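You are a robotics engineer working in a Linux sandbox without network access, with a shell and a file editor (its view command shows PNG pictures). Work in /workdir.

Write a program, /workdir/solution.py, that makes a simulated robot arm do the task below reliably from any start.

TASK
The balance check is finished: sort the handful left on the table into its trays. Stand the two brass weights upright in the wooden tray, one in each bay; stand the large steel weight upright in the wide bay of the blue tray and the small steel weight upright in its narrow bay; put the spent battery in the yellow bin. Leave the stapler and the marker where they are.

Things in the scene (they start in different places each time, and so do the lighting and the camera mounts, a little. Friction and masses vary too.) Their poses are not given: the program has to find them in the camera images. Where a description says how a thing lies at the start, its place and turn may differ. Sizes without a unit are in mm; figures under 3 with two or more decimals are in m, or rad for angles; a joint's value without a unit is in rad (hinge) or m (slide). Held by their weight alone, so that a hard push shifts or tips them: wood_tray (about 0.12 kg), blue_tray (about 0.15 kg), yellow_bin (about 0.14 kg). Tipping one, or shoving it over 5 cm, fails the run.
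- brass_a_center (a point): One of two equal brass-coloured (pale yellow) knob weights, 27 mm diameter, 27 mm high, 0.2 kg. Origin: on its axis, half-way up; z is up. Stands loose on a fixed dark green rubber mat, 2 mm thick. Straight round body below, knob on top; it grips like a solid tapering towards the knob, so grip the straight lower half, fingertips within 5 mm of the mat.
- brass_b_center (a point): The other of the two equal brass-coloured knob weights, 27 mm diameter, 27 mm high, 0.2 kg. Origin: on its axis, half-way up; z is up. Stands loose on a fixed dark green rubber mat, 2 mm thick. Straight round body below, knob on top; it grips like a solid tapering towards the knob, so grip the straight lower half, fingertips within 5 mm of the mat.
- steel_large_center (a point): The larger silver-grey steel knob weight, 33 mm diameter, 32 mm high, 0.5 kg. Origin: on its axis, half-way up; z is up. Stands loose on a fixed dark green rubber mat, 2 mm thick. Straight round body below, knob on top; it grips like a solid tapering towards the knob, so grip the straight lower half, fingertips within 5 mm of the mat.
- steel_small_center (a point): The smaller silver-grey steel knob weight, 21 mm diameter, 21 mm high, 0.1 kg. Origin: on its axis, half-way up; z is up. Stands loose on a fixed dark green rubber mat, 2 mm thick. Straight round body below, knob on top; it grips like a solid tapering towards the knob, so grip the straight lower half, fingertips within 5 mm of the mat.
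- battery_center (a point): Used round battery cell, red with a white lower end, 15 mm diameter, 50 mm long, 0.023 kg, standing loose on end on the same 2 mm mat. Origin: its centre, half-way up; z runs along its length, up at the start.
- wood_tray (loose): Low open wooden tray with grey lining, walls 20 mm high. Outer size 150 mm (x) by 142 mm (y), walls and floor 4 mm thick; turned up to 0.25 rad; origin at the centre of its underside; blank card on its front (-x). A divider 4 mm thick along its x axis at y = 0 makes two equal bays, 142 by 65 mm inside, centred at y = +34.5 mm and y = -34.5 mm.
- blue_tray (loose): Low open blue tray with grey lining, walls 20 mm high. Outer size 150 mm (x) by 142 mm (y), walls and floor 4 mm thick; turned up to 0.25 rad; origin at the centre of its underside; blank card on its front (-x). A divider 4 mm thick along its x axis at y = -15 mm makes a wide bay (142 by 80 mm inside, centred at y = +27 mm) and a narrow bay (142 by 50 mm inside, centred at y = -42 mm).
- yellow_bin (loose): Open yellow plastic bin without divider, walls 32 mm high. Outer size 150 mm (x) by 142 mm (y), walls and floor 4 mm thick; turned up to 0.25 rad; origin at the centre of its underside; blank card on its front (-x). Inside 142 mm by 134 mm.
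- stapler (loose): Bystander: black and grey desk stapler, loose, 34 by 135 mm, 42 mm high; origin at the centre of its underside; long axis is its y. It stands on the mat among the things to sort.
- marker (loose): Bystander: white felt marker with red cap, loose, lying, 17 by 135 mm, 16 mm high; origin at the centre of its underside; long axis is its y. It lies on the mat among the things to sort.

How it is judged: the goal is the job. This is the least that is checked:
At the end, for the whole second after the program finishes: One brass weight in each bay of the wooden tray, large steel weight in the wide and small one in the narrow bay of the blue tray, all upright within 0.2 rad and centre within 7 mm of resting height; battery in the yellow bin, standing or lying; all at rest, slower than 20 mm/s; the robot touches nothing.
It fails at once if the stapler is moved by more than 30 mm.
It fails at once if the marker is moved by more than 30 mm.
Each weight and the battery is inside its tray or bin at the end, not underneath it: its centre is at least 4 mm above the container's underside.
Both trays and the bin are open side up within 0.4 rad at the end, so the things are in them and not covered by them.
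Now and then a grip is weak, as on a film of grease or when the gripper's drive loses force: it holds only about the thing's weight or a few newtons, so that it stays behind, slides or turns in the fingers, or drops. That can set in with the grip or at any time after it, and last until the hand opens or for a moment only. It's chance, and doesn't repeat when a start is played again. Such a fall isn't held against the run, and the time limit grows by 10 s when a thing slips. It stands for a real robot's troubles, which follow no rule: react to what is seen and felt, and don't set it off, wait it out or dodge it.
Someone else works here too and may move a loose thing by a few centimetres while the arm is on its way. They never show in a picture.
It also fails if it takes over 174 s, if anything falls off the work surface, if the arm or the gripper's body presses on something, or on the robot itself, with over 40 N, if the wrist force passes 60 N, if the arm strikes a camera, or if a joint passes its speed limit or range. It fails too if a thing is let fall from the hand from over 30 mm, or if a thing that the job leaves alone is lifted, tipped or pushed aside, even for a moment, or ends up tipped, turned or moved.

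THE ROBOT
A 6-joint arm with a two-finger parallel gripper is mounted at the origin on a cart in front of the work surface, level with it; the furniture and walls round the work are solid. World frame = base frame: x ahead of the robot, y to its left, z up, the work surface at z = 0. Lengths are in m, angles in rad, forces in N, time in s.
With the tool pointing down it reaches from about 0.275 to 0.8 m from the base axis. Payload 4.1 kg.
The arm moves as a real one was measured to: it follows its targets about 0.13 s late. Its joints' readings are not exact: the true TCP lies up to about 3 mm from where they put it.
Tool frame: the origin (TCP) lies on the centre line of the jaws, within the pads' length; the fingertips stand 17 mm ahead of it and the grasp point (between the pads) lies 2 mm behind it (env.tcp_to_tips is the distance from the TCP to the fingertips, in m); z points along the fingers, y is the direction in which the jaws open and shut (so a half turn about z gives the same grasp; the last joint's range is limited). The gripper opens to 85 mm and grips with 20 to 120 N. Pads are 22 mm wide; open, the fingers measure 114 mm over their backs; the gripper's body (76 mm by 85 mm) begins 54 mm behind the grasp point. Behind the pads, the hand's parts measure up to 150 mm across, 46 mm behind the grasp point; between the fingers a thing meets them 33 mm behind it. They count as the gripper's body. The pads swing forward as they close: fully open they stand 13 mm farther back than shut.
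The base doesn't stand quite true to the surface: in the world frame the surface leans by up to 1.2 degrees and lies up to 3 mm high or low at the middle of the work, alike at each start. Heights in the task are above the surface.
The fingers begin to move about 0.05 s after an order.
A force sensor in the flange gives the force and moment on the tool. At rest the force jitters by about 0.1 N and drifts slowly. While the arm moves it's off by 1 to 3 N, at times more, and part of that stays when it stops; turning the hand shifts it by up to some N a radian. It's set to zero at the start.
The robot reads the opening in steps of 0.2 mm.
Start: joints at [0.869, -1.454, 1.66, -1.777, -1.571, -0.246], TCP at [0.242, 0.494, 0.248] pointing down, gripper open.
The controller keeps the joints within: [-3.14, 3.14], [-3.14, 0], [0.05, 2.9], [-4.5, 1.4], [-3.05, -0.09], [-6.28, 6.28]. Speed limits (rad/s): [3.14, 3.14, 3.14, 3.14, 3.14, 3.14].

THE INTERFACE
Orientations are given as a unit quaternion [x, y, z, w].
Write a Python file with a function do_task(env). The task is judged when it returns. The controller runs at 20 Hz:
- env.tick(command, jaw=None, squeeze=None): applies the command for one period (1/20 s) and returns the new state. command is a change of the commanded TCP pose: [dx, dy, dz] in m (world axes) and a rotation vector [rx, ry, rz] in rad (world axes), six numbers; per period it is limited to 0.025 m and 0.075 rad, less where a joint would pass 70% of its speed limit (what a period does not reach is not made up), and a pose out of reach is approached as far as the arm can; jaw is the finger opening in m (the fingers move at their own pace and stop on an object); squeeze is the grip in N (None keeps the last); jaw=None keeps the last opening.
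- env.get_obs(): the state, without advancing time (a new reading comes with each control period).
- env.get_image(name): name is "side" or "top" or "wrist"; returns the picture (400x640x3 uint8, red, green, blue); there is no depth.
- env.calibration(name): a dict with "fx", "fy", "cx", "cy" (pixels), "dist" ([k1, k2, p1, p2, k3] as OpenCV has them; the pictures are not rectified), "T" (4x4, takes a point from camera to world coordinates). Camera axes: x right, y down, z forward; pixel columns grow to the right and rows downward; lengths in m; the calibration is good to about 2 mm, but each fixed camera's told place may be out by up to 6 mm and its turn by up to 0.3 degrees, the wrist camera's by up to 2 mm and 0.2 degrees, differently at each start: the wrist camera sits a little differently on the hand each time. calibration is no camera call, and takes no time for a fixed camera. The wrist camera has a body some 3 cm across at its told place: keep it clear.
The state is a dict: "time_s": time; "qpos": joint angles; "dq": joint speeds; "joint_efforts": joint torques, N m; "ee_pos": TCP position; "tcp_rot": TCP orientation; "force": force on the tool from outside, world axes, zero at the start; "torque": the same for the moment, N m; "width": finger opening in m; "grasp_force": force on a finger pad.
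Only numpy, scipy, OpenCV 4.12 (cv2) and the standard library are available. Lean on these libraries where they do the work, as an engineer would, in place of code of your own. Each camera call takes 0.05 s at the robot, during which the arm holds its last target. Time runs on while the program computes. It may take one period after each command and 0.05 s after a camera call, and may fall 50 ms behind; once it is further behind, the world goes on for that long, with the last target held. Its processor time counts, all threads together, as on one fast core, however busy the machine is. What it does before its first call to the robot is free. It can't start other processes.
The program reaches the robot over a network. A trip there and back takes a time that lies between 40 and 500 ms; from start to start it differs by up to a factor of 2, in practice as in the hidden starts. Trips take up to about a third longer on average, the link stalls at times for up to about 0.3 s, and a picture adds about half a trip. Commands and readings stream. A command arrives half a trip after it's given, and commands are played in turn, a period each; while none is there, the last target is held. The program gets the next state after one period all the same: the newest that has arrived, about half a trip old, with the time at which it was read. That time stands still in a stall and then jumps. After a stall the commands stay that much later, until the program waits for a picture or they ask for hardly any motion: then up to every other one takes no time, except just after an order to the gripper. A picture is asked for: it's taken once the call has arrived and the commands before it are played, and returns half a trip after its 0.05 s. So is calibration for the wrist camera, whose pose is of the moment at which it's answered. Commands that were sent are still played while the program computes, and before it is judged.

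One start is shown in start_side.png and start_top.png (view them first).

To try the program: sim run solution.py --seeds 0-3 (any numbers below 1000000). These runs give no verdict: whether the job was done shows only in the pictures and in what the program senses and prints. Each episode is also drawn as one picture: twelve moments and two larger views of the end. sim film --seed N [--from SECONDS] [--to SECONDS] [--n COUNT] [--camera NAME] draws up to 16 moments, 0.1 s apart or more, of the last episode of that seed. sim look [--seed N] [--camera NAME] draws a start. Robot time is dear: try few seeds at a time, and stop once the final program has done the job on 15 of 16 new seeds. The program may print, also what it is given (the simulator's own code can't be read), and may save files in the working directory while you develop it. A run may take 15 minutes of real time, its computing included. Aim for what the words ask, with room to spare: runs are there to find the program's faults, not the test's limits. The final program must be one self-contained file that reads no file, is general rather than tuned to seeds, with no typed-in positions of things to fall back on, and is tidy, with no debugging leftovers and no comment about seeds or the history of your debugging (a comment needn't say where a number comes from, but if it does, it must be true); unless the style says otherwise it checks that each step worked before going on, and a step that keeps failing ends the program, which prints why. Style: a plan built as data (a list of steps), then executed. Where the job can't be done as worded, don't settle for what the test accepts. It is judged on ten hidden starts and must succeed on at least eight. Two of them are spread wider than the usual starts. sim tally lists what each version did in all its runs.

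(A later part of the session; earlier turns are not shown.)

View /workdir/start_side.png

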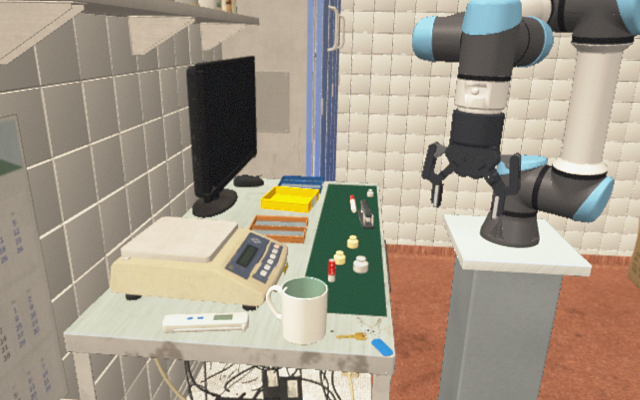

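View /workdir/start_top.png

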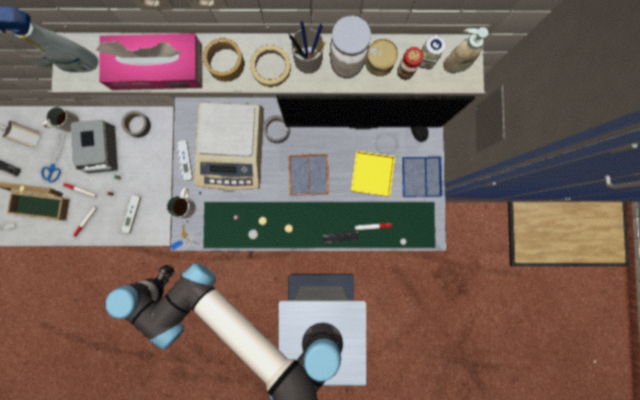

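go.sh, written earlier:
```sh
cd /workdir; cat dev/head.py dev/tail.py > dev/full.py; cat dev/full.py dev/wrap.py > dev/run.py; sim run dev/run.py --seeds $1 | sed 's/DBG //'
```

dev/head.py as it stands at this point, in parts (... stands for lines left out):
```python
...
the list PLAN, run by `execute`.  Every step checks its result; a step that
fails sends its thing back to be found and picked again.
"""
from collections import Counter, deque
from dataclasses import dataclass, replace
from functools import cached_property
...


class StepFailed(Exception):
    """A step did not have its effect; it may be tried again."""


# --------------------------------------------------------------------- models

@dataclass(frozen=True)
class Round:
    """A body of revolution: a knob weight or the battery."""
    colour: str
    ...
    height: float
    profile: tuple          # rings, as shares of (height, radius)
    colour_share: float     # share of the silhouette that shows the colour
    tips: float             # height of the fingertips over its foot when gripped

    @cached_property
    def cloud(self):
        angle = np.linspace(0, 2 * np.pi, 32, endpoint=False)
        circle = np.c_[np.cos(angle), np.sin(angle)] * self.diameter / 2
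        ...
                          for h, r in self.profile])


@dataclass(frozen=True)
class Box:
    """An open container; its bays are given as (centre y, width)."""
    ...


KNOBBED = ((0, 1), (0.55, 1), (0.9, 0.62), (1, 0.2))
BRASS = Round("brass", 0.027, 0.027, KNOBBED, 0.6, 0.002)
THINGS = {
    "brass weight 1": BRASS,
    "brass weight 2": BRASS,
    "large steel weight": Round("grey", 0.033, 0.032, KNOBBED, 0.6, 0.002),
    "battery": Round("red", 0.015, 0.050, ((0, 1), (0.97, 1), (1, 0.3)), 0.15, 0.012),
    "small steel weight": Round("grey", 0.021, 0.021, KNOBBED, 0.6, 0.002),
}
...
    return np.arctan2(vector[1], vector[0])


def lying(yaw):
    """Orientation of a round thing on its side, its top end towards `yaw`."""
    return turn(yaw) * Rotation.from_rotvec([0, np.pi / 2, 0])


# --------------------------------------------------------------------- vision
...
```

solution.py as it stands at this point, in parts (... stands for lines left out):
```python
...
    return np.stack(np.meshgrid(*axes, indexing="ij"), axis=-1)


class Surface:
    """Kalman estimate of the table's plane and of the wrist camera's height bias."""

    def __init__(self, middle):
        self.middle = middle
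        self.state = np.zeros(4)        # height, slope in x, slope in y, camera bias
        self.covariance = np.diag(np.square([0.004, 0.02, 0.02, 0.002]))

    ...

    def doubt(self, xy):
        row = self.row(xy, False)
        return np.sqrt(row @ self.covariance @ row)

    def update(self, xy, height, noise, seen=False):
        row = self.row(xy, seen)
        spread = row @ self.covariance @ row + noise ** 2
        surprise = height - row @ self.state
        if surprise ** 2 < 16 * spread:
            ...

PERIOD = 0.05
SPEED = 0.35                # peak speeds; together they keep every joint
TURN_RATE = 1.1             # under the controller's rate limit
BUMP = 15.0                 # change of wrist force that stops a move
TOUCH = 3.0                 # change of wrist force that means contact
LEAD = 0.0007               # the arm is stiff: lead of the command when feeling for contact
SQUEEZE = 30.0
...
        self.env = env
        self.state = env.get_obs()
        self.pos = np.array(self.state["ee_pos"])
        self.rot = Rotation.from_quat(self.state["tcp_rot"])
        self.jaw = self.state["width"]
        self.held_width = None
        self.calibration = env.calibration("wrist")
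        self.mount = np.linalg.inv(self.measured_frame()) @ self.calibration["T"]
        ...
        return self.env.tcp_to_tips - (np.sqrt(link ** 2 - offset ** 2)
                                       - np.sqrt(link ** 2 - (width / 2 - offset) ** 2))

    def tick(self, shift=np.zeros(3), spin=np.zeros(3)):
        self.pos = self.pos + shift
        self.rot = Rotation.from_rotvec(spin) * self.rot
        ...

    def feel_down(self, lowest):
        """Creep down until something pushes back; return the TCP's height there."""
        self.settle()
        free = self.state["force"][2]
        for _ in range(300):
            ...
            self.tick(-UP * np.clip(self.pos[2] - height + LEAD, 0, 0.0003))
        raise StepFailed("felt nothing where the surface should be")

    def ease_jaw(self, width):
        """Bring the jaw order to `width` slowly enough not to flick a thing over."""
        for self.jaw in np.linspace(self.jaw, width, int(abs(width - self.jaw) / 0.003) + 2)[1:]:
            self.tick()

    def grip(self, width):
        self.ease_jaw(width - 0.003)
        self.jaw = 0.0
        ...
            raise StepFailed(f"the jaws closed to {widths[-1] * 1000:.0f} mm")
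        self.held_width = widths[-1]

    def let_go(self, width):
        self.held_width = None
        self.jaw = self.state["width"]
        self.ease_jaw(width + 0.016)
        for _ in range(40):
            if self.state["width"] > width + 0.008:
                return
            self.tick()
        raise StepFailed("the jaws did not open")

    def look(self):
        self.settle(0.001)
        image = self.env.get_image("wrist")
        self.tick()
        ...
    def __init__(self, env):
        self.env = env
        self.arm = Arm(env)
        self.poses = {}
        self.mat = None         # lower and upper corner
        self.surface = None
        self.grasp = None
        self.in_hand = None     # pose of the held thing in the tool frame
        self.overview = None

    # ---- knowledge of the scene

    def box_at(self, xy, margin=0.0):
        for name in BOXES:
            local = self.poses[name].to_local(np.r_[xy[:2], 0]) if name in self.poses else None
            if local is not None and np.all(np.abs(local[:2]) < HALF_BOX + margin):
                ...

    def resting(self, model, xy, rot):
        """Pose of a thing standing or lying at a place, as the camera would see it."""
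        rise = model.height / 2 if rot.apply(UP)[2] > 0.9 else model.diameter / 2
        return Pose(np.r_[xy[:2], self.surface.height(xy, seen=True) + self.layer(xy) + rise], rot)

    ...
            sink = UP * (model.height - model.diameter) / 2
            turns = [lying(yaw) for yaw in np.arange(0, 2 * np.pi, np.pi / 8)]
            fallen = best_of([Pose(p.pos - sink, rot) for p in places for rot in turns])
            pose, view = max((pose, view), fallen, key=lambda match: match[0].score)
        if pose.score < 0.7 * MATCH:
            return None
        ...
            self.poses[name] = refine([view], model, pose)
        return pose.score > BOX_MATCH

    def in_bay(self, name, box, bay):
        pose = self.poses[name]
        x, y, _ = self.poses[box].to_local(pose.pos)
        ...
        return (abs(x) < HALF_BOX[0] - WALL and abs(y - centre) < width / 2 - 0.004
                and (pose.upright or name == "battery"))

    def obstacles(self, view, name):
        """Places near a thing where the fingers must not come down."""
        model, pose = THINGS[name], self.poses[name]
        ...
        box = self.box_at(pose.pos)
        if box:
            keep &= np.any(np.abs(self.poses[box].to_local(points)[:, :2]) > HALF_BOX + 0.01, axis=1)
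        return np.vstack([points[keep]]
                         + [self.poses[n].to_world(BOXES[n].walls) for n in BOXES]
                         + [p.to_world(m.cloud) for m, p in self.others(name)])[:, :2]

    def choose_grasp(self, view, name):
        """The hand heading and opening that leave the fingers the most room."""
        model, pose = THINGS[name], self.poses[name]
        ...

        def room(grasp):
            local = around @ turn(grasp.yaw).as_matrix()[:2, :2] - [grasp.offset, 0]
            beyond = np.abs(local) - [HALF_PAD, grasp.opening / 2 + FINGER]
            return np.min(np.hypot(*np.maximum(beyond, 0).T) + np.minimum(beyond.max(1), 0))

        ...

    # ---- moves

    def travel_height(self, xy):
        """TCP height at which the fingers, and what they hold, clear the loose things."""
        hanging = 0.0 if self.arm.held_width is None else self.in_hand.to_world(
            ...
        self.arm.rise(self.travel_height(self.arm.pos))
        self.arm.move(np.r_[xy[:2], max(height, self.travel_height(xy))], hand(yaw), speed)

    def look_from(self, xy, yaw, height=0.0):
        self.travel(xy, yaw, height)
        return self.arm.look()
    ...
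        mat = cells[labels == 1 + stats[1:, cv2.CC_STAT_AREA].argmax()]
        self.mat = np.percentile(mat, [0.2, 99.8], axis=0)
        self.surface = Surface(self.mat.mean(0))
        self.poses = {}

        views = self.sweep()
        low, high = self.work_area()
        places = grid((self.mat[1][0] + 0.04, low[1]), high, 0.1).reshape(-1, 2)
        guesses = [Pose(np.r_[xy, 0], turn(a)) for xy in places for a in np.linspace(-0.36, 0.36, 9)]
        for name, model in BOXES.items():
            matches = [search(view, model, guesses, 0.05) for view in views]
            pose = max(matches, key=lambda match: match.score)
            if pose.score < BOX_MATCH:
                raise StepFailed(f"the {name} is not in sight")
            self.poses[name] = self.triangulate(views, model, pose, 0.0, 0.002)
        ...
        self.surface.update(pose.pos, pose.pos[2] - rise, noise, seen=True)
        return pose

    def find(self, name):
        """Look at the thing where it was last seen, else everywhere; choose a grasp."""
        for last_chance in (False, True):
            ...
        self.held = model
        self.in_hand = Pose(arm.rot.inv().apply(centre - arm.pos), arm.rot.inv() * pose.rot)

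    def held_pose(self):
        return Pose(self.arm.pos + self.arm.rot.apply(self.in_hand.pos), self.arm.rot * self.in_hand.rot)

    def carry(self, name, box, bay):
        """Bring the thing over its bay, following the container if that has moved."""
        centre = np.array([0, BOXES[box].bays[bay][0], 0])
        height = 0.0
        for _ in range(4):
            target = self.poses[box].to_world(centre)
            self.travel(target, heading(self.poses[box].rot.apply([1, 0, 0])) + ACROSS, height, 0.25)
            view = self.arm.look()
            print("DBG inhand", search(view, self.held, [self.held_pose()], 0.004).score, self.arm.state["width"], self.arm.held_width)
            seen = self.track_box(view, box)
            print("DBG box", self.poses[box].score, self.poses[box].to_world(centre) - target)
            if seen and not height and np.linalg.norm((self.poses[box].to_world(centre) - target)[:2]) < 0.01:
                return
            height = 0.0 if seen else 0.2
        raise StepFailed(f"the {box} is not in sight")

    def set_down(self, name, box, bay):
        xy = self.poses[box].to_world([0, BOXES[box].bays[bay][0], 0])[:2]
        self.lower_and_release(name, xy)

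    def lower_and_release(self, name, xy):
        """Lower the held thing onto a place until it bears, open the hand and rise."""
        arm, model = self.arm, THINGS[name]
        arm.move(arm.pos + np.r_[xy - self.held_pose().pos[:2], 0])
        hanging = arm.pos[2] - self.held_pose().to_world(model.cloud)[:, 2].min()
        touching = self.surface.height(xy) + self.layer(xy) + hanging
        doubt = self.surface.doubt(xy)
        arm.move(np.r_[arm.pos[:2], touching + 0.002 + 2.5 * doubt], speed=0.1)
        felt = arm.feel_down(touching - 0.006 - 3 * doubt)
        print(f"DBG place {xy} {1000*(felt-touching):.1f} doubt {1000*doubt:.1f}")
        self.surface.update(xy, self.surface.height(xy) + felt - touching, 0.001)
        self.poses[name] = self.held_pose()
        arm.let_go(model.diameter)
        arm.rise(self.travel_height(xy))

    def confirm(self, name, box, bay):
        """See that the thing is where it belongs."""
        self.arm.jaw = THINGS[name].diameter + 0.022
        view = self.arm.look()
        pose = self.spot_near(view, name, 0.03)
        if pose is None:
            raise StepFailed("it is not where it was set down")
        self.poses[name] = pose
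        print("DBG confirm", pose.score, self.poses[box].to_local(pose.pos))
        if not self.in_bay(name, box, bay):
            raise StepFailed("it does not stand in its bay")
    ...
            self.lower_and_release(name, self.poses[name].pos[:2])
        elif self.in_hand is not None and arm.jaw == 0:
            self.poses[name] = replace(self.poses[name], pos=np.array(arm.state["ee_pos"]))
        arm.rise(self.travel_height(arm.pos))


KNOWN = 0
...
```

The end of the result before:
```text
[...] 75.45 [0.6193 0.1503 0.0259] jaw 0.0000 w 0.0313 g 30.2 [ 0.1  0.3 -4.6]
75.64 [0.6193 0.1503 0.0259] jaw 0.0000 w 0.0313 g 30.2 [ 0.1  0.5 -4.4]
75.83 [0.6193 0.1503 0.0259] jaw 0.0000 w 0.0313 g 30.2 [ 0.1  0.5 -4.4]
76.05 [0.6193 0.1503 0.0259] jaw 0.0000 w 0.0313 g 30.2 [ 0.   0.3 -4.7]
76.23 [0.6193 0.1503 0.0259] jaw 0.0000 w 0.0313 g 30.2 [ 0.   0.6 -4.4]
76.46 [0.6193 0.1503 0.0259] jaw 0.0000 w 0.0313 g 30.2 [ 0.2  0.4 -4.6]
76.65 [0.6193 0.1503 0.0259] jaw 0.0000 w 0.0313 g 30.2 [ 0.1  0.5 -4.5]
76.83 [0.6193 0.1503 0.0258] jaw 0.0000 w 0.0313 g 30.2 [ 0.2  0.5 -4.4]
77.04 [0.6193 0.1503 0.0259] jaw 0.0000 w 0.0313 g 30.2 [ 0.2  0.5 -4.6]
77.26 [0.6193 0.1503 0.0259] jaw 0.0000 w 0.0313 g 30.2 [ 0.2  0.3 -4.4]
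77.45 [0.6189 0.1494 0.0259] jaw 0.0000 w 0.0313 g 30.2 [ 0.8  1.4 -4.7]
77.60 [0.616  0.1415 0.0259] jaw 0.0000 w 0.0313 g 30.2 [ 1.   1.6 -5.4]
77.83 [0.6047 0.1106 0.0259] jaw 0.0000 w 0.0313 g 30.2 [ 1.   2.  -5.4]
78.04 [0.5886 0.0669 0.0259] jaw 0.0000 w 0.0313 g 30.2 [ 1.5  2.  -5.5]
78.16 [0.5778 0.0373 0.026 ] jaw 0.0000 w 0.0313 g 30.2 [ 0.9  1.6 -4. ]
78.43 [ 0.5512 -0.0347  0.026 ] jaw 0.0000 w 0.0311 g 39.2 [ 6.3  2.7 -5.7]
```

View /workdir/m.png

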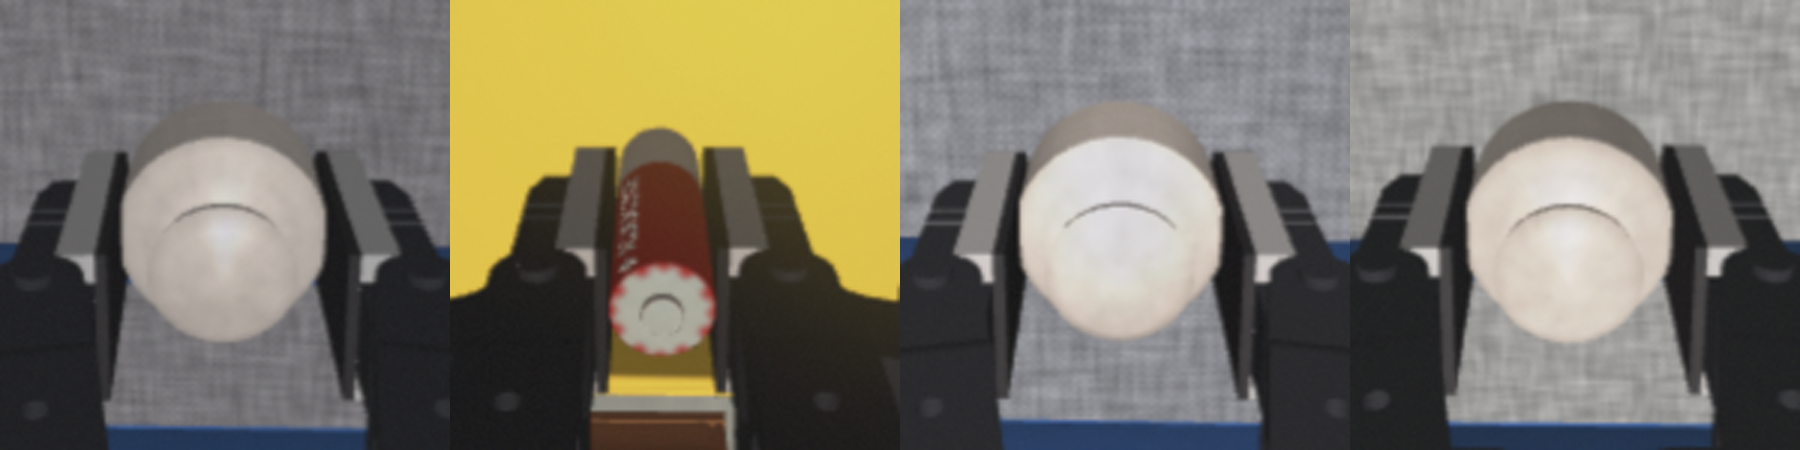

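```bash
cd /workdir; python3 - <<'E'
s=open('dev/head.py').read()
s=s.replace('''def lying(yaw):
    """Orientation of a round thing on its side, its top end towards `yaw`."""
    return turn(yaw) * Rotation.from_rotvec([0, np.pi / 2, 0])
''','''def lying(yaw, dip):
    """Orientation of a round thing on its side, its top towards `yaw` and `dip` below level."""
    return turn(yaw) * Rotation.from_rotvec([0, np.pi / 2 + dip, 0])
''')
s=s.replace('''when gripped

''','''when gripped
    dips: tuple             # slopes of its axis at which it can lie

''')
s=s.replace('''BRASS = Round("brass", 0.027, 0.027, KNOBBED, 0.6, 0.002)''','''BRASS = Round("brass", 0.027, 0.027, KNOBBED, 0.6, 0.002, (0, 0.45))
BATTERY = Round("red", 0.015, 0.050, ((0, 1), (0.97, 1), (1, 0.3)), 0.15, 0.012, (0,))''')
s=s.replace('''Round("red", 0.015, 0.050, ((0, 1), (0.97, 1), (1, 0.3)), 0.15, 0.012),''','BATTERY,')
s=s.replace("KNOBBED, 0.6, 0.002),","KNOBBED, 0.6, 0.002, (0, 0.45)),")
s=s.replace('''tried again."""

''','''tried again."""


class Toppled(StepFailed):
    """A weight lies on its side and has to be stood up first."""

''',1)
s=s.replace("from collections import Counter, deque","from collections import Counter, deque, namedtuple")
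open('dev/head.py','w').write(s)

s=open('dev/tail.py').read()
def rep(a,b,new):
    global s
    i=s.index(a);j=s.index(b,i);s=s[:i]+new+s[j:]
s=s.replace('''camera's height bias."""

''','''camera's height bias."""

    UNEVEN = 0.0007         # joint errors make the felt table depart from a plane

''')
s=s.replace("np.sqrt(row @ self.covariance @ row)","np.sqrt(row @ self.covariance @ row + self.UNEVEN ** 2)")
s=s.replace("row + noise ** 2","row + self.UNEVEN ** 2 + noise ** 2")
s=s.replace("height, noise, seen=False","height, noise=0.0, seen=False")
s=s.replace('''        self.rot = Rotation.from_quat(self.state["tcp_rot"])
        self.jaw''','''        self.rot = Rotation.from_quat(self.state["tcp_rot"])
        self.angles = np.array([heading(self.rot.apply([1, 0, 0])), 0.0])   # yaw and lean
        self.jaw''')
rep("    def tick(self","    def ease_jaw",'''    def tick(self, shift=np.zeros(3)):
        """One period: shift the TCP, turn the hand to `angles`, and watch the grip."""
        rot = hand(*self.angles)
        spin = (rot * self.rot.inv()).as_rotvec()
        self.pos, self.rot = self.pos + shift, rot
        self.state = self.env.tick(np.r_[shift, spin], jaw=self.jaw, squeeze=SQUEEZE)
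        if self.held_width and abs(self.state["width"] - self.held_width) > 0.002:
            self.held_width = None
            raise StepFailed("it slipped in the fingers")

    def move(self, pos, angles=None, speed=SPEED, guarded=True):
        """Go in a straight line; back off and fail on meeting resistance."""
        shift = np.asarray(pos) - self.pos
        swing = np.zeros(2) if angles is None else np.asarray(angles) - self.angles
        distance = np.linalg.norm(shift)
        seconds = max(1.5 * distance / speed, 1.5 * np.linalg.norm(swing) / TURN_RATE,
                      np.sqrt(4 * distance))
        phase = np.linspace(0, 1, int(seconds / PERIOD) + 2)
        forces = deque([self.state["force"]], maxlen=20)
        start = self.pos
        for share in np.diff(phase ** 2 * (3 - 2 * phase)):
            self.angles = self.angles + swing * share
            self.tick(shift * share)
            forces.append(self.state["force"])
            if guarded and np.linalg.norm(forces[-1] - forces[0]) > BUMP:
                back = start - self.pos
                self.move(self.pos + back * 0.03 / max(np.linalg.norm(back), 0.03), guarded=False)
                raise StepFailed("the hand met resistance")

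    def settle(self):
        """Wait until the readings show the arm at rest on its target."""
        for _ in range(50):
            measured = Rotation.from_quat(self.state["tcp_rot"])
            if (np.linalg.norm(self.state["ee_pos"] - self.pos) < 0.0015
                    and (measured * self.rot.inv()).magnitude() < 0.01
                    and np.abs(self.state["dq"]).max() < 0.008):
                return
            self.tick()
        self.pos, self.rot = np.array(self.state["ee_pos"]), measured
        raise StepFailed("the arm did not reach its target")

    def rise(self, height):
        if self.pos[2] < height - 0.001:
            self.move(np.r_[self.pos[:2], height], guarded=False)

    def feel_down(self, highest, lowest):
        """Go down to `highest`, then creep on until something pushes back.

        Returns the TCP's height at contact, or None if nothing was felt by `lowest`.
        """
        aloft = self.state["force"][2]
        self.move(np.r_[self.pos[:2], highest], speed=0.12)
        self.settle()
        free = min(self.state["force"][2], aloft + TOUCH)
        sag = np.clip(self.pos[2] - self.state["ee_pos"][2], 0, 0.0006)
        for _ in range(500):
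            height = self.state["ee_pos"][2]
            if self.state["force"][2] - free > TOUCH:
                self.tick(UP * (height - self.pos[2]))
                return height
            if height < lowest:
                return None
            self.tick(-UP * np.clip(self.pos[2] - sag - height + LEAD, 0, 0.0003))
        raise StepFailed("the arm does not go down")

''')
rep("    def grip(self","    def let_go",'''    def steady_width(self, below):
        """Wait for the closing jaws to come to rest under a width; return their opening."""
        widths = {}
        for _ in range(50):
            self.tick()
            widths[self.state["time_s"]] = self.state["width"]
            last = list(widths.values())[-4:]
            if len(last) == 4 and np.ptp(last) < 0.0003 and last[-1] < below:
                break
        return self.state["width"]

    def grip(self, width):
        """Close on a thing of a known width; let go again unless the grip is sound."""
        self.settle()
        self.ease_jaw(width - 0.003)
        self.jaw = 0.0
        closed, force = self.steady_width(width + 0.002), self.state["grasp_force"]
        if not -0.004 < closed - width < 0.002 or force < 0.5 * SQUEEZE:
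            self.let_go(width)
            raise StepFailed(f"the jaws closed to {closed * 1000:.0f} mm with {force:.0f} N")
        self.held_width = closed

''')
s=s.replace("self.ease_jaw(width + 0.016)","self.ease_jaw(width + 0.010)").replace('> width + 0.008:','> width + 0.005:')
s=s.replace("self.settle(0.001)","self.settle()")
rep("@dataclass(frozen=True)\nclass Grasp","class Job",'''Goal = namedtuple("Goal", "thing box bay")
Grasp = namedtuple("Grasp", "yaw opening offset")      # offset: along the pads' width


''')
s=s.replace('''last seen


''','''last seen
LEAN = np.pi / 4            # a weight is stood up by leaning the hand from +LEAN to -LEAN
LATE = 160.0                # no time is left for the closing review

''')
rep("        self.poses = {}\n        self.mat","    # ---- knowledge",'''        self.poses = {}
        self.mat = None         # lower and upper corner
        self.bystanders = None  # places on the mat taken by things that stay
        self.surface = None
        self.grasp = None
        self.held = None        # model of the thing in the hand
        self.in_hand = None     # its pose in the tool frame
        self.slid = 0.0         # how much lower than that it may hang
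        self.done = set()

''')
s=s.replace("rise = model.height / 2 if rot.apply(UP)[2] > 0.9 else model.diameter / 2","rise = -np.min(model.cloud @ rot.as_matrix()[2])")
rep("            sink = UP","            pose, view = max((pose",'''            turns = [lying(yaw, dip) for yaw in np.arange(16) * np.pi / 8 for dip in model.dips]
            sinks = [self.resting(model, low, rot).pos - self.resting(model, low, turn(0)).pos
                     for rot in turns]
            fallen = best_of([Pose(place.pos + sink, rot)
                              for place in places for rot, sink in zip(turns, sinks)])
''')
rep("    def in_bay","    def obstacles",'''    def bay_centre(self, goal):
        return self.poses[goal.box].to_world([0, BOXES[goal.box].bays[goal.bay][0], 0])[:2]

    def in_bay(self, goal):
        pose = self.poses[goal.thing]
        x, y, _ = self.poses[goal.box].to_local(pose.pos)
        centre, width = BOXES[goal.box].bays[goal.bay]
        return (abs(x) < HALF_BOX[0] - WALL and abs(y - centre) < width / 2 - 0.004
                and (pose.upright or THINGS[goal.thing] is BATTERY))

    def known_obstacles(self, name):
        return np.vstack([self.poses[box].to_world(model.walls) for box, model in BOXES.items()]
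                         + [pose.to_world(model.cloud) for model, pose in self.others(name)])[:, :2]

    def free_place(self, name, side):
        """A place on the mat with room for the hand leant towards +y (side 1) or -y (side -1)."""
        around = np.vstack([self.bystanders, self.known_obstacles(name)[::4]])
        zones = grid(self.mat[0] + [0.035, 0.12], self.mat[1] - [0.05, 0.12], 0.02).reshape(-1, 2)
        room = np.array([distance_to_rectangle(around - zone, (0.055, 0.08)).min() for zone in zones])
        merit = np.minimum(room, 0.04) - 0.03 * np.linalg.norm(zones - self.arm.pos[:2], axis=1)
        if room[merit.argmax()] < 0:
            raise StepFailed("there is no free place on the mat")
        return zones[merit.argmax()] - [0, side * 0.045]

''')
rep("        return np.vstack([points[keep]]","    def choose_grasp",'''        return np.vstack([xy[keep], self.known_obstacles(name)])

''')
rep("            beyond = np.abs(local)","        def merit",'''            return distance_to_rectangle(local, (HALF_PAD, grasp.opening / 2 + FINGER)).min()

''')
rep("    def travel_height","    def look_from",'''    def held_pose(self):
        arm = self.arm
        return Pose(arm.pos + arm.rot.apply(self.in_hand.pos), arm.rot * self.in_hand.rot)

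    def hanging(self):
        """How far under the TCP the lowest point of the fingers or of their load is."""
        arm = self.arm
        lean = abs(arm.angles[1])
        tips = arm.tips(self.held.diameter if self.held else 0.0)
        fingers = tips * np.cos(lean) + HALF_PAD * np.sin(lean)
        if self.held is None:
            return fingers
        return max(fingers, arm.pos[2] - self.held_pose().to_world(self.held.cloud)[:, 2].min())

    def travel_height(self, xy):
        """TCP height at which the fingers, and what they hold, clear the loose things."""
        return self.surface.height(xy) + CLEAR + self.hanging() + self.slid

    def travel(self, xy, yaw, height=0.0, lean=0.0):
        self.arm.rise(self.travel_height(self.arm.pos))
        self.arm.move(np.r_[xy[:2], max(height, self.travel_height(xy))], (yaw, lean),
                      CARRY_SPEED if self.held else SPEED)

    def take_hold(self, model, pose):
        """Grip a thing that is known to be at `pose`."""
        arm = self.arm
        arm.grip(model.diameter)
        felt_pos = pose.pos + UP * (self.surface.height(pose.pos) - self.surface.height(pose.pos, seen=True))
        self.held, self.slid = model, 0.0
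        self.in_hand = Pose(arm.rot.inv().apply(felt_pos - arm.pos), arm.rot.inv() * pose.rot)

    def put_at(self, name, xy):
        """Lower the held thing onto a place just below until it bears, let go and rise."""
        arm, model = self.arm, self.held
        arm.move(arm.pos + np.r_[xy - self.held_pose().pos[:2], 0])
        touching = self.surface.height(xy) + self.layer(xy) + self.hanging()
        doubt = self.surface.doubt(xy)
        felt = arm.feel_down(touching + self.slid + 0.0015 + 2.5 * doubt, touching - 0.001 - 2.5 * doubt)
        print(f"DBG place {xy} {1000*((felt or 0)-touching):.1f} doubt {1000*doubt:.1f} slid {1000*self.slid:.1f}")
        if felt is not None and model is not BATTERY and self.slid < 0.002 and not arm.angles[1]:
            self.surface.update(xy, self.surface.height(xy) + felt - touching, 0.0007)
        self.poses[name] = self.held_pose()
        self.held, self.slid = None, 0.0
        arm.let_go(model.diameter)
        arm.rise(self.travel_height(xy))

''')
s=s.replace("TURN_RATE = 1.1             # under the controller's rate limit\n","TURN_RATE = 1.1             # under the controller's rate limit\nCARRY_SPEED = 0.25\n")
s=s.replace('''        print("DBG survey"''','''        spots = grid(self.mat[0] + 0.008, self.mat[1] - 0.008, 0.005).reshape(-1, 2)
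        taken = top.lookup(top.mask("mat"), np.c_[spots, np.zeros(len(spots))]) == 0
        for name in THINGS:
            taken &= np.linalg.norm(spots - self.poses[name].pos[:2], axis=1) > 0.035
        self.bystanders = spots[taken]
        print("DBG survey", len(self.bystanders),'''.rstrip(',')+'')
s=s.replace('len(self.bystanders), np','len(self.bystanders), np')
s=s[:s.index("    def find(self")]+'''    def locate(self, name):
        """Look at the thing where it was last seen, else everywhere; return the picture."""
        for last_chance in (False, True):
            self.arm.jaw = THINGS[name].diameter + 0.022
            view = self.look_from(self.poses[name].pos[:2] - [0, 0.025], ACROSS, LOOK_HEIGHT)
            box = self.box_at(self.poses[name].pos, margin=NUDGE)
            if box and box_in_view(view, self.poses[box]):
                self.track_box(view, box)
            pose = self.spot_near(view, name, NUDGE)
            if pose:
                self.poses[name] = pose
                return view
            if not last_chance:
                self.poses[name] = self.spot(self.sweep(), name, *self.work_area()) or self.poses[name]
        raise StepFailed("it is not in sight")

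    def find(self, goal):
        """Locate the thing and, unless it is in its bay already, choose a grasp."""
        view = self.locate(goal.thing)
        if self.in_bay(goal):
            self.done.add(goal)
            return
        self.grasp = self.choose_grasp(view, goal.thing)
        if not self.poses[goal.thing].upright and THINGS[goal.thing] is not BATTERY:
            raise Toppled("it lies on its side")

    def pick(self, goal):
        """Take a last look from right above, go down around the thing and grip it."""
        arm, model, grasp = self.arm, THINGS[goal.thing], self.grasp
        arm.jaw = grasp.opening
        planned = self.poses[goal.thing]
        aside = turn(grasp.yaw).apply([grasp.offset, 0, 0])
        if not planned.upright and model is not BATTERY:
            aside -= 0.15 * model.height * planned.axis     # onto the straight part
        view = self.look_from(planned.pos + aside, grasp.yaw)
        pose = self.spot_near(view, goal.thing, 0.015, may_lie=not planned.upright)
        if pose is None or np.linalg.norm((pose.pos - planned.pos)[:2]) > 0.006:
            raise StepFailed("it has moved")
        self.poses[goal.thing] = pose

        xy = (pose.pos + aside)[:2]
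        arm.move(np.r_[xy, arm.pos[2]])
        ground = self.surface.height(xy) + self.layer(pose.pos)
        doubt = self.surface.doubt(xy)
        tips = model.tips if pose.upright else 0.002
        feel = tips < 0.003 + 3 * doubt
        if feel:
            touching = ground + arm.tips(grasp.opening)
            felt = arm.feel_down(touching + 0.0015 + 2.5 * doubt, touching - 0.005 - 3 * doubt)
            if felt is None:
                raise StepFailed("the fingers felt no table")
            print(f"DBG touch {xy} {1000*(felt-touching):.1f} doubt {1000*doubt:.1f}")
            self.surface.update(xy, self.surface.height(xy) + felt - touching)
            ground += felt - touching
        arm.move(np.r_[xy, ground + tips + arm.tips(model.diameter)], speed=0.12, guarded=not feel)
        self.take_hold(model, self.resting(model, pose.pos, pose.rot))

    def carry(self, goal):
        """Bring the thing over its bay, following the container if that has moved."""
        height = 0.0
        for _ in range(4):
            target = self.bay_centre(goal)
            yaw = heading(self.poses[goal.box].rot.apply([1, 0, 0])) + ACROSS
            view = self.look_from(target, yaw, height)
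            seen = self.track_box(view, goal.box)
            print("DBG box", round(self.poses[goal.box].score,2), self.bay_centre(goal) - target)
            if seen and not height and np.linalg.norm(self.bay_centre(goal) - target) < 0.01:
                self.check_hold(view)
                return
            height = 0.0 if seen else 0.2
        raise StepFailed(f"the {goal.box} is not in sight")

    def check_hold(self, view):
        """Allow for the thing having slid or turned, judged by its shift in the picture."""
        expected = self.held_pose()
        seen = search(view, self.held, [expected], 0.012)
        shift = abs(self.arm.rot.inv().apply(seen.pos - expected.pos)[0])
        print("DBG inhand", round(seen.score,2), self.arm.rot.inv().apply(seen.pos - expected.pos))
        sliding = np.clip(2.2 * (shift - 0.001), 0, MAX_SLIDE) if seen.score > 0.4 else MAX_SLIDE
        self.slid = max(self.slid, sliding)

    def set_down(self, goal):
        self.put_at(goal.thing, self.bay_centre(goal))

    def confirm(self, goal):
        """See that the thing is where it belongs."""
        self.arm.jaw = THINGS[goal.thing].diameter + 0.022
        pose = self.spot_near(self.arm.look(), goal.thing, 0.03)
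        if pose is None:
            raise StepFailed("it is not where it was set down")
        self.poses[goal.thing] = pose
        print("DBG confirm", round(pose.score,2), self.poses[goal.box].to_local(pose.pos))
        if not self.in_bay(goal):
            raise StepFailed("it does not stand in its bay")
        self.done.add(goal)

    def lay_out(self, goal):
        """Put a toppled weight on a free part of the mat, its axis along the mat."""
        side = np.sign(self.in_hand.axis[0])
        xy = self.free_place(goal.thing, side)
        self.travel(xy, ACROSS)
        self.put_at(goal.thing, xy)

    def pick_leaning(self, goal):
        """Grip a toppled weight by its straight part, the hand leant over its knob."""
        arm, model = self.arm, THINGS[goal.thing]
        self.locate(goal.thing)
        pose = self.poses[goal.thing]
        if abs(pose.axis[1]) < 0.7:
            raise StepFailed("it does not lie along the mat")
        yaw, lean = heading(pose.axis) % np.pi, LEAN * np.sign(pose.axis[1])
        tips = pose.pos - 0.3 * model.height * pose.axis
        tips[2] = self.surface.height(tips) + self.layer(tips) + HALF_PAD * np.sin(LEAN) + 0.002
        tcp = tips - hand(yaw, lean).apply(UP) * arm.tips(model.diameter)
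        self.travel(tcp, yaw, lean=lean)
        arm.move(tcp, speed=0.08)
        self.take_hold(model, pose)

    def stand_up(self, goal):
        """Lean the hand the other way, which rights the weight, and stand it on the mat."""
        side = np.sign(self.in_hand.axis[0])
        xy = self.free_place(goal.thing, side)
        self.travel(xy, ACROSS, lean=side * LEAN)
        self.put_at(goal.thing, xy)

    def review(self):
        """Look over all containers; whatever is not seen in its bay is taken up again."""
        if self.arm.state["time_s"] > LATE:
            return
        middle = np.mean([self.poses[box].pos for box in BOXES], axis=0)
        view = self.look_from(middle - [0.08, 0, 0], 0.0, SURVEY_HEIGHT)
        for goal in GOALS:
            pose = self.spot_near(view, goal.thing, 0.02, may_lie=THINGS[goal.thing] is BATTERY)
            self.poses[goal.thing] = pose or self.poses[goal.thing]
            print("DBG review", goal.thing, pose and round(pose.score,2))
            if pose is None or not self.in_bay(goal):
                self.done.discard(goal)

    def recover(self, goal):
        """After a failure, go up clear of everything; say whether the thing is still held."""
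        arm = self.arm
        if self.held and arm.held_width is None:
            self.poses[goal.thing] = replace(self.poses[goal.thing], pos=np.array(arm.state["ee_pos"]))
            width = arm.steady_width(0.085)
            if width > 0.4 * self.held.diameter:
                arm.held_width, self.slid = width, MAX_SLIDE
            else:
                self.held, self.slid = None, 0.0
        arm.rise(self.travel_height(arm.pos))
        return self.held is not None


# ----------------------------------------------------------------------- plan

Step = namedtuple("Step", "action goal")

GOALS = [
    Goal("battery", "yellow bin", "whole"),
    Goal("brass weight 1", "wooden tray", "left"),
    Goal("brass weight 2", "wooden tray", "right"),
    Goal("large steel weight", "blue tray", "wide"),
    Goal("small steel weight", "blue tray", "narrow"),
]
SORT = [Job.find, Job.pick, Job.carry, Job.set_down, Job.confirm]
RIGHT = [Job.pick, Job.lay_out, Job.pick_leaning, Job.stand_up]

# Steps for a thing already seen in its bay are skipped, so the second round
# handles only what the review calls into doubt.
ROUND = [Step(action, goal) for goal in GOALS for action in SORT]
PLAN = [Step(Job.survey, None), *ROUND, Step(Job.review, None), *ROUND]
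TRIES = 7


def execute(job, plan):
    """Run the steps in turn, putting in new ones after a failure; return the outcome."""
    todo, failures = deque(plan), Counter()
    while todo:
        step = action, goal = todo.popleft()
        if goal in job.done:
            continue
        print(f"DBG {job.arm.state['time_s']:.1f} {action.__name__} {goal.thing}", np.round([*job.grasp,job.poses[goal.thing].score,job.poses[goal.thing].axis[2]],3)) if action is Job.pick else 0
        try:
            action(job, goal) if goal else action(job)
        except StepFailed as failure:
            report = f"{action.__name__} ({goal.thing if goal else 'all'}): {failure}"
            print(f"{job.arm.state['time_s']:.1f} s: {report}")
            failures[goal] += 1
            if failures[goal] >= TRIES:
                return f"Gave up after {TRIES} failures; the last was {report}."
            if goal is None or job.recover(goal):
                todo.appendleft(step)
                continue
            while todo and todo[0].goal == goal:
                todo.popleft()
            actions = RIGHT + SORT if isinstance(failure, Toppled) else SORT
            todo.extendleft(Step(action, goal) for action in reversed(actions))
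    return "All five things were seen in their places."


def do_task(env):
    print(execute(Job(env), PLAN))
'''
s=s.replace("            if box and box_in_view(view, self.poses[box]):","            if box:").replace("margin=NUDGE)","margin=0.02)")
s=s.replace("LATE = 160.0","MAX_SLIDE = 0.018           # how far a thing can slide down and still be held\nLATE = 160.0")
s=s.replace('''

class Surface:''','''

def distance_to_rectangle(points, half_sides):
    """Distance of points from a rectangle about the origin; negative inside it."""
    beyond = np.abs(points) - half_sides
    return np.hypot(*np.maximum(beyond, 0).T) + np.minimum(beyond.max(1), 0)


class Surface:''',1)
# a slip while rising is noticed by the next step
s=s.replace('''        arm.rise(self.travel_height(arm.pos))
        return self.held is not None''','''        width, arm.held_width = arm.held_width, None
        arm.rise(self.travel_height(arm.pos))
        arm.held_width = width
        return self.held is not None''')
open('dev/tail.py','w').write(s)
E
grep -n "DBG survey" dev/tail.py; bash dev/go.sh 0-2
```

```text
465:        print("DBG survey", len(self.bystanders), np.round([p.score for p in self.poses.values()], 2), self.surface.state)
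seed 0: ran (118.27 s, 1.2 s of it while the program computed)
  peaks (forces smoothed over 0.04 s; joint_speed as a share of its limit): {'wrist_N': 16.33, 'joint_speed': 0.39}
  printed:
    rec 1722a641
    survey 248 [0.66 0.49 0.58 0.89 0.9  0.88 0.77 0.86] [-0.0004  0.0219 -0.0054 -0.0001]
    11.4 pick battery [1.571 0.037 0.    0.713 1.   ]
    box 0.49 [0.0007 0.0005]
    inhand 0.61 [-0.0005  0.001   0.    ]
    place [ 0.6288 -0.0885] -1.8 doubt 2.2 slid 0.0
    confirm 0.7 [0.0004 0.0005 0.029 ]
    29.7 pick brass weight 1 [1.571 0.049 0.    0.926 1.   ]
    touch [ 0.4218 -0.0335] -1.4 doubt 2.0
    39.6 s: carry (brass weight 1): it slipped in the fingers
    41.4 pick brass weight 1 [1.571 0.049 0.    0.908 1.   ]
    touch [ 0.4228 -0.0336] -0.2 doubt 1.0
    box 0.44 [ 0.0033 -0.0017]
    inhand 0.76 [-0.0005  0.001   0.    ]
    place [0.6209 0.1376] 0.3 doubt 1.5 slid 0.0
    confirm 0.79 [0.0008 0.0346 0.0174]
    59.9 pick brass weight 2 [1.571 0.049 0.    0.921 1.   ]
    touch [ 0.3956 -0.1863] -0.4 doubt 0.9
    box 0.58 [-0.0007  0.0015]
    inhand 0.75 [-0.0005  0.001   0.    ]
    place [0.6277 0.0705] 4.1 doubt 1.1 slid 0.0
    confirm 0.79 [ 0.0006 -0.0339  0.0189]
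    75.5 pick large steel weight [1.571 0.055 0.    0.889 1.   ]
    touch [0.4772 0.0358] -0.5 doubt 0.8
    box 0.37 [ 0.0001 -0.0018]
    inhand 0.7 [0.     0.0005 0.    ]
    place [ 0.6269 -0.2407] -2.1 doubt 1.2 slid 0.0
    confirm 0.67 [0.0008 0.0278 0.0188]
    94.7 pick small steel weight [1.571 0.043 0.    0.909 1.   ]
    touch [ 0.4579 -0.2161] -0.6 doubt 0.8
    box 0.56 [0.0007 0.0011]
    inhand 0.54 [-0.     0.001  0.   ]
    place [ 0.6424 -0.307 ] -1.2 doubt 1.0 slid 0.0
    confirm 0.7 [ 0.0007 -0.0415  0.0145]
    review battery None
    review brass weight 1 0.76
    review brass weight 2 0.77
    review large steel weight 0.67
    review small steel weight 0.64
    All five things were seen in their places.
    end 116.7167
seed 1: stopped at 52.20 s: the force at the wrist passed 60 N (52.2 s, 3.02 s of it while the program computed)
  peaks (forces smoothed over 0.04 s; joint_speed as a share of its limit): {'wrist_N': 62.79, 'joint_speed': 0.5}
  printed:
    rec 1720718d
    survey 275 [0.61 0.67 0.47 0.9  0.87 0.91 0.75 0.87] [-0.0006  0.0189 -0.0059 -0.0002]
    11.4 pick battery [1.571 0.037 0.    0.684 1.   ]
    box 0.51 [-0.002  -0.0011]
    inhand 0.61 [-0.0005 -0.001  -0.    ]
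    place [ 0.6572 -0.072 ] -1.9 doubt 2.3 slid 0.0
    26.7 s: confirm (battery): it is not where it was set down
    40.2 pick battery [1.658 0.037 0.    0.655 0.   ]
    touch [0.3956 0.01  ] -1.5 doubt 2.0
    box 0.47 [0.0004 0.0005]
    inhand 0.54 [ 0.0006 -0.0005 -0.    ]
    end 52.1083
seed 2: ran (109.83 s, 1.18 s of it while the program computed)
  peaks (forces smoothed over 0.04 s; joint_speed as a share of its limit): {'wrist_N': 13.95, 'joint_speed': 0.33}; upsets: ['brass_a was moved 19 mm at 17.8 s']
  printed:
    rec 16473376
    survey 275 [0.71 0.67 0.86 0.89 0.84 0.87 0.67 0.84] [-0.0015  0.0243 -0.0067 -0.0004]
    11.6 pick battery [1.571 0.037 0.    0.743 1.   ]
    box 0.62 [0.0017 0.0015]
    inhand 0.64 [0.    0.001 0.   ]
    place [ 0.6068 -0.1031] -3.3 doubt 2.3 slid 0.0
    confirm 0.67 [0.0001 0.0013 0.029 ]
    29.9 pick brass weight 1 [2.618 0.049 0.    0.893 1.   ]
    touch [ 0.4839 -0.0804] -1.1 doubt 2.0
    box 0.4 [ 0.0032 -0.    ]
    inhand 0.77 [0.     0.0005 0.    ]
    place [ 0.6007 -0.3387] -0.9 doubt 1.5 slid 0.0
    confirm 0.77 [0.0005 0.035  0.0168]
    51.8 pick brass weight 2 [1.571 0.049 0.    0.908 1.   ]
    touch [0.4748 0.1136] 1.1 doubt 1.0
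    box 0.59 [-0.0006  0.0014]
    inhand 0.74 [0.     0.0005 0.    ]
    place [ 0.5969 -0.4063] -0.9 doubt 1.1 slid 0.0
    confirm 0.79 [ 0.0006 -0.034   0.0173]
    69.9 pick large steel weight [1.571 0.055 0.    0.887 1.   ]
    touch [ 0.4204 -0.3865] -0.4 doubt 1.2
    box 0.55 [ 0.0029 -0.0007]
    inhand 0.74 [0.     0.0005 0.    ]
    place [0.6196 0.1504] 1.3 doubt 1.1 slid 0.0
    confirm 0.7 [0.0005 0.0273 0.0204]
    88.3 pick small steel weight [1.571 0.043 0.    0.911 1.   ]
    touch [0.4622 0.0214] 0.1 doubt 0.8
    box 0.64 [-0.0001  0.0014]
    inhand 0.55 [0.    0.001 0.   ]
    place [0.6175 0.0828] 0.0 doubt 0.9 slid 0.0
    confirm 0.63 [ 0.0007 -0.0418  0.0147]
    review battery None
    review brass weight 1 0.79
    review brass weight 2 0.77
    review large steel weight 0.83
    review small steel weight 0.72
    All five things were seen in their places.
    end 108.3083
seed 0 drawn, picture: /workdir/pics/film_11_0.png
seed 1 drawn, picture: /workdir/pics/film_11_1.png
seed 2 drawn, picture: /workdir/pics/film_11_2.png
3 run
```

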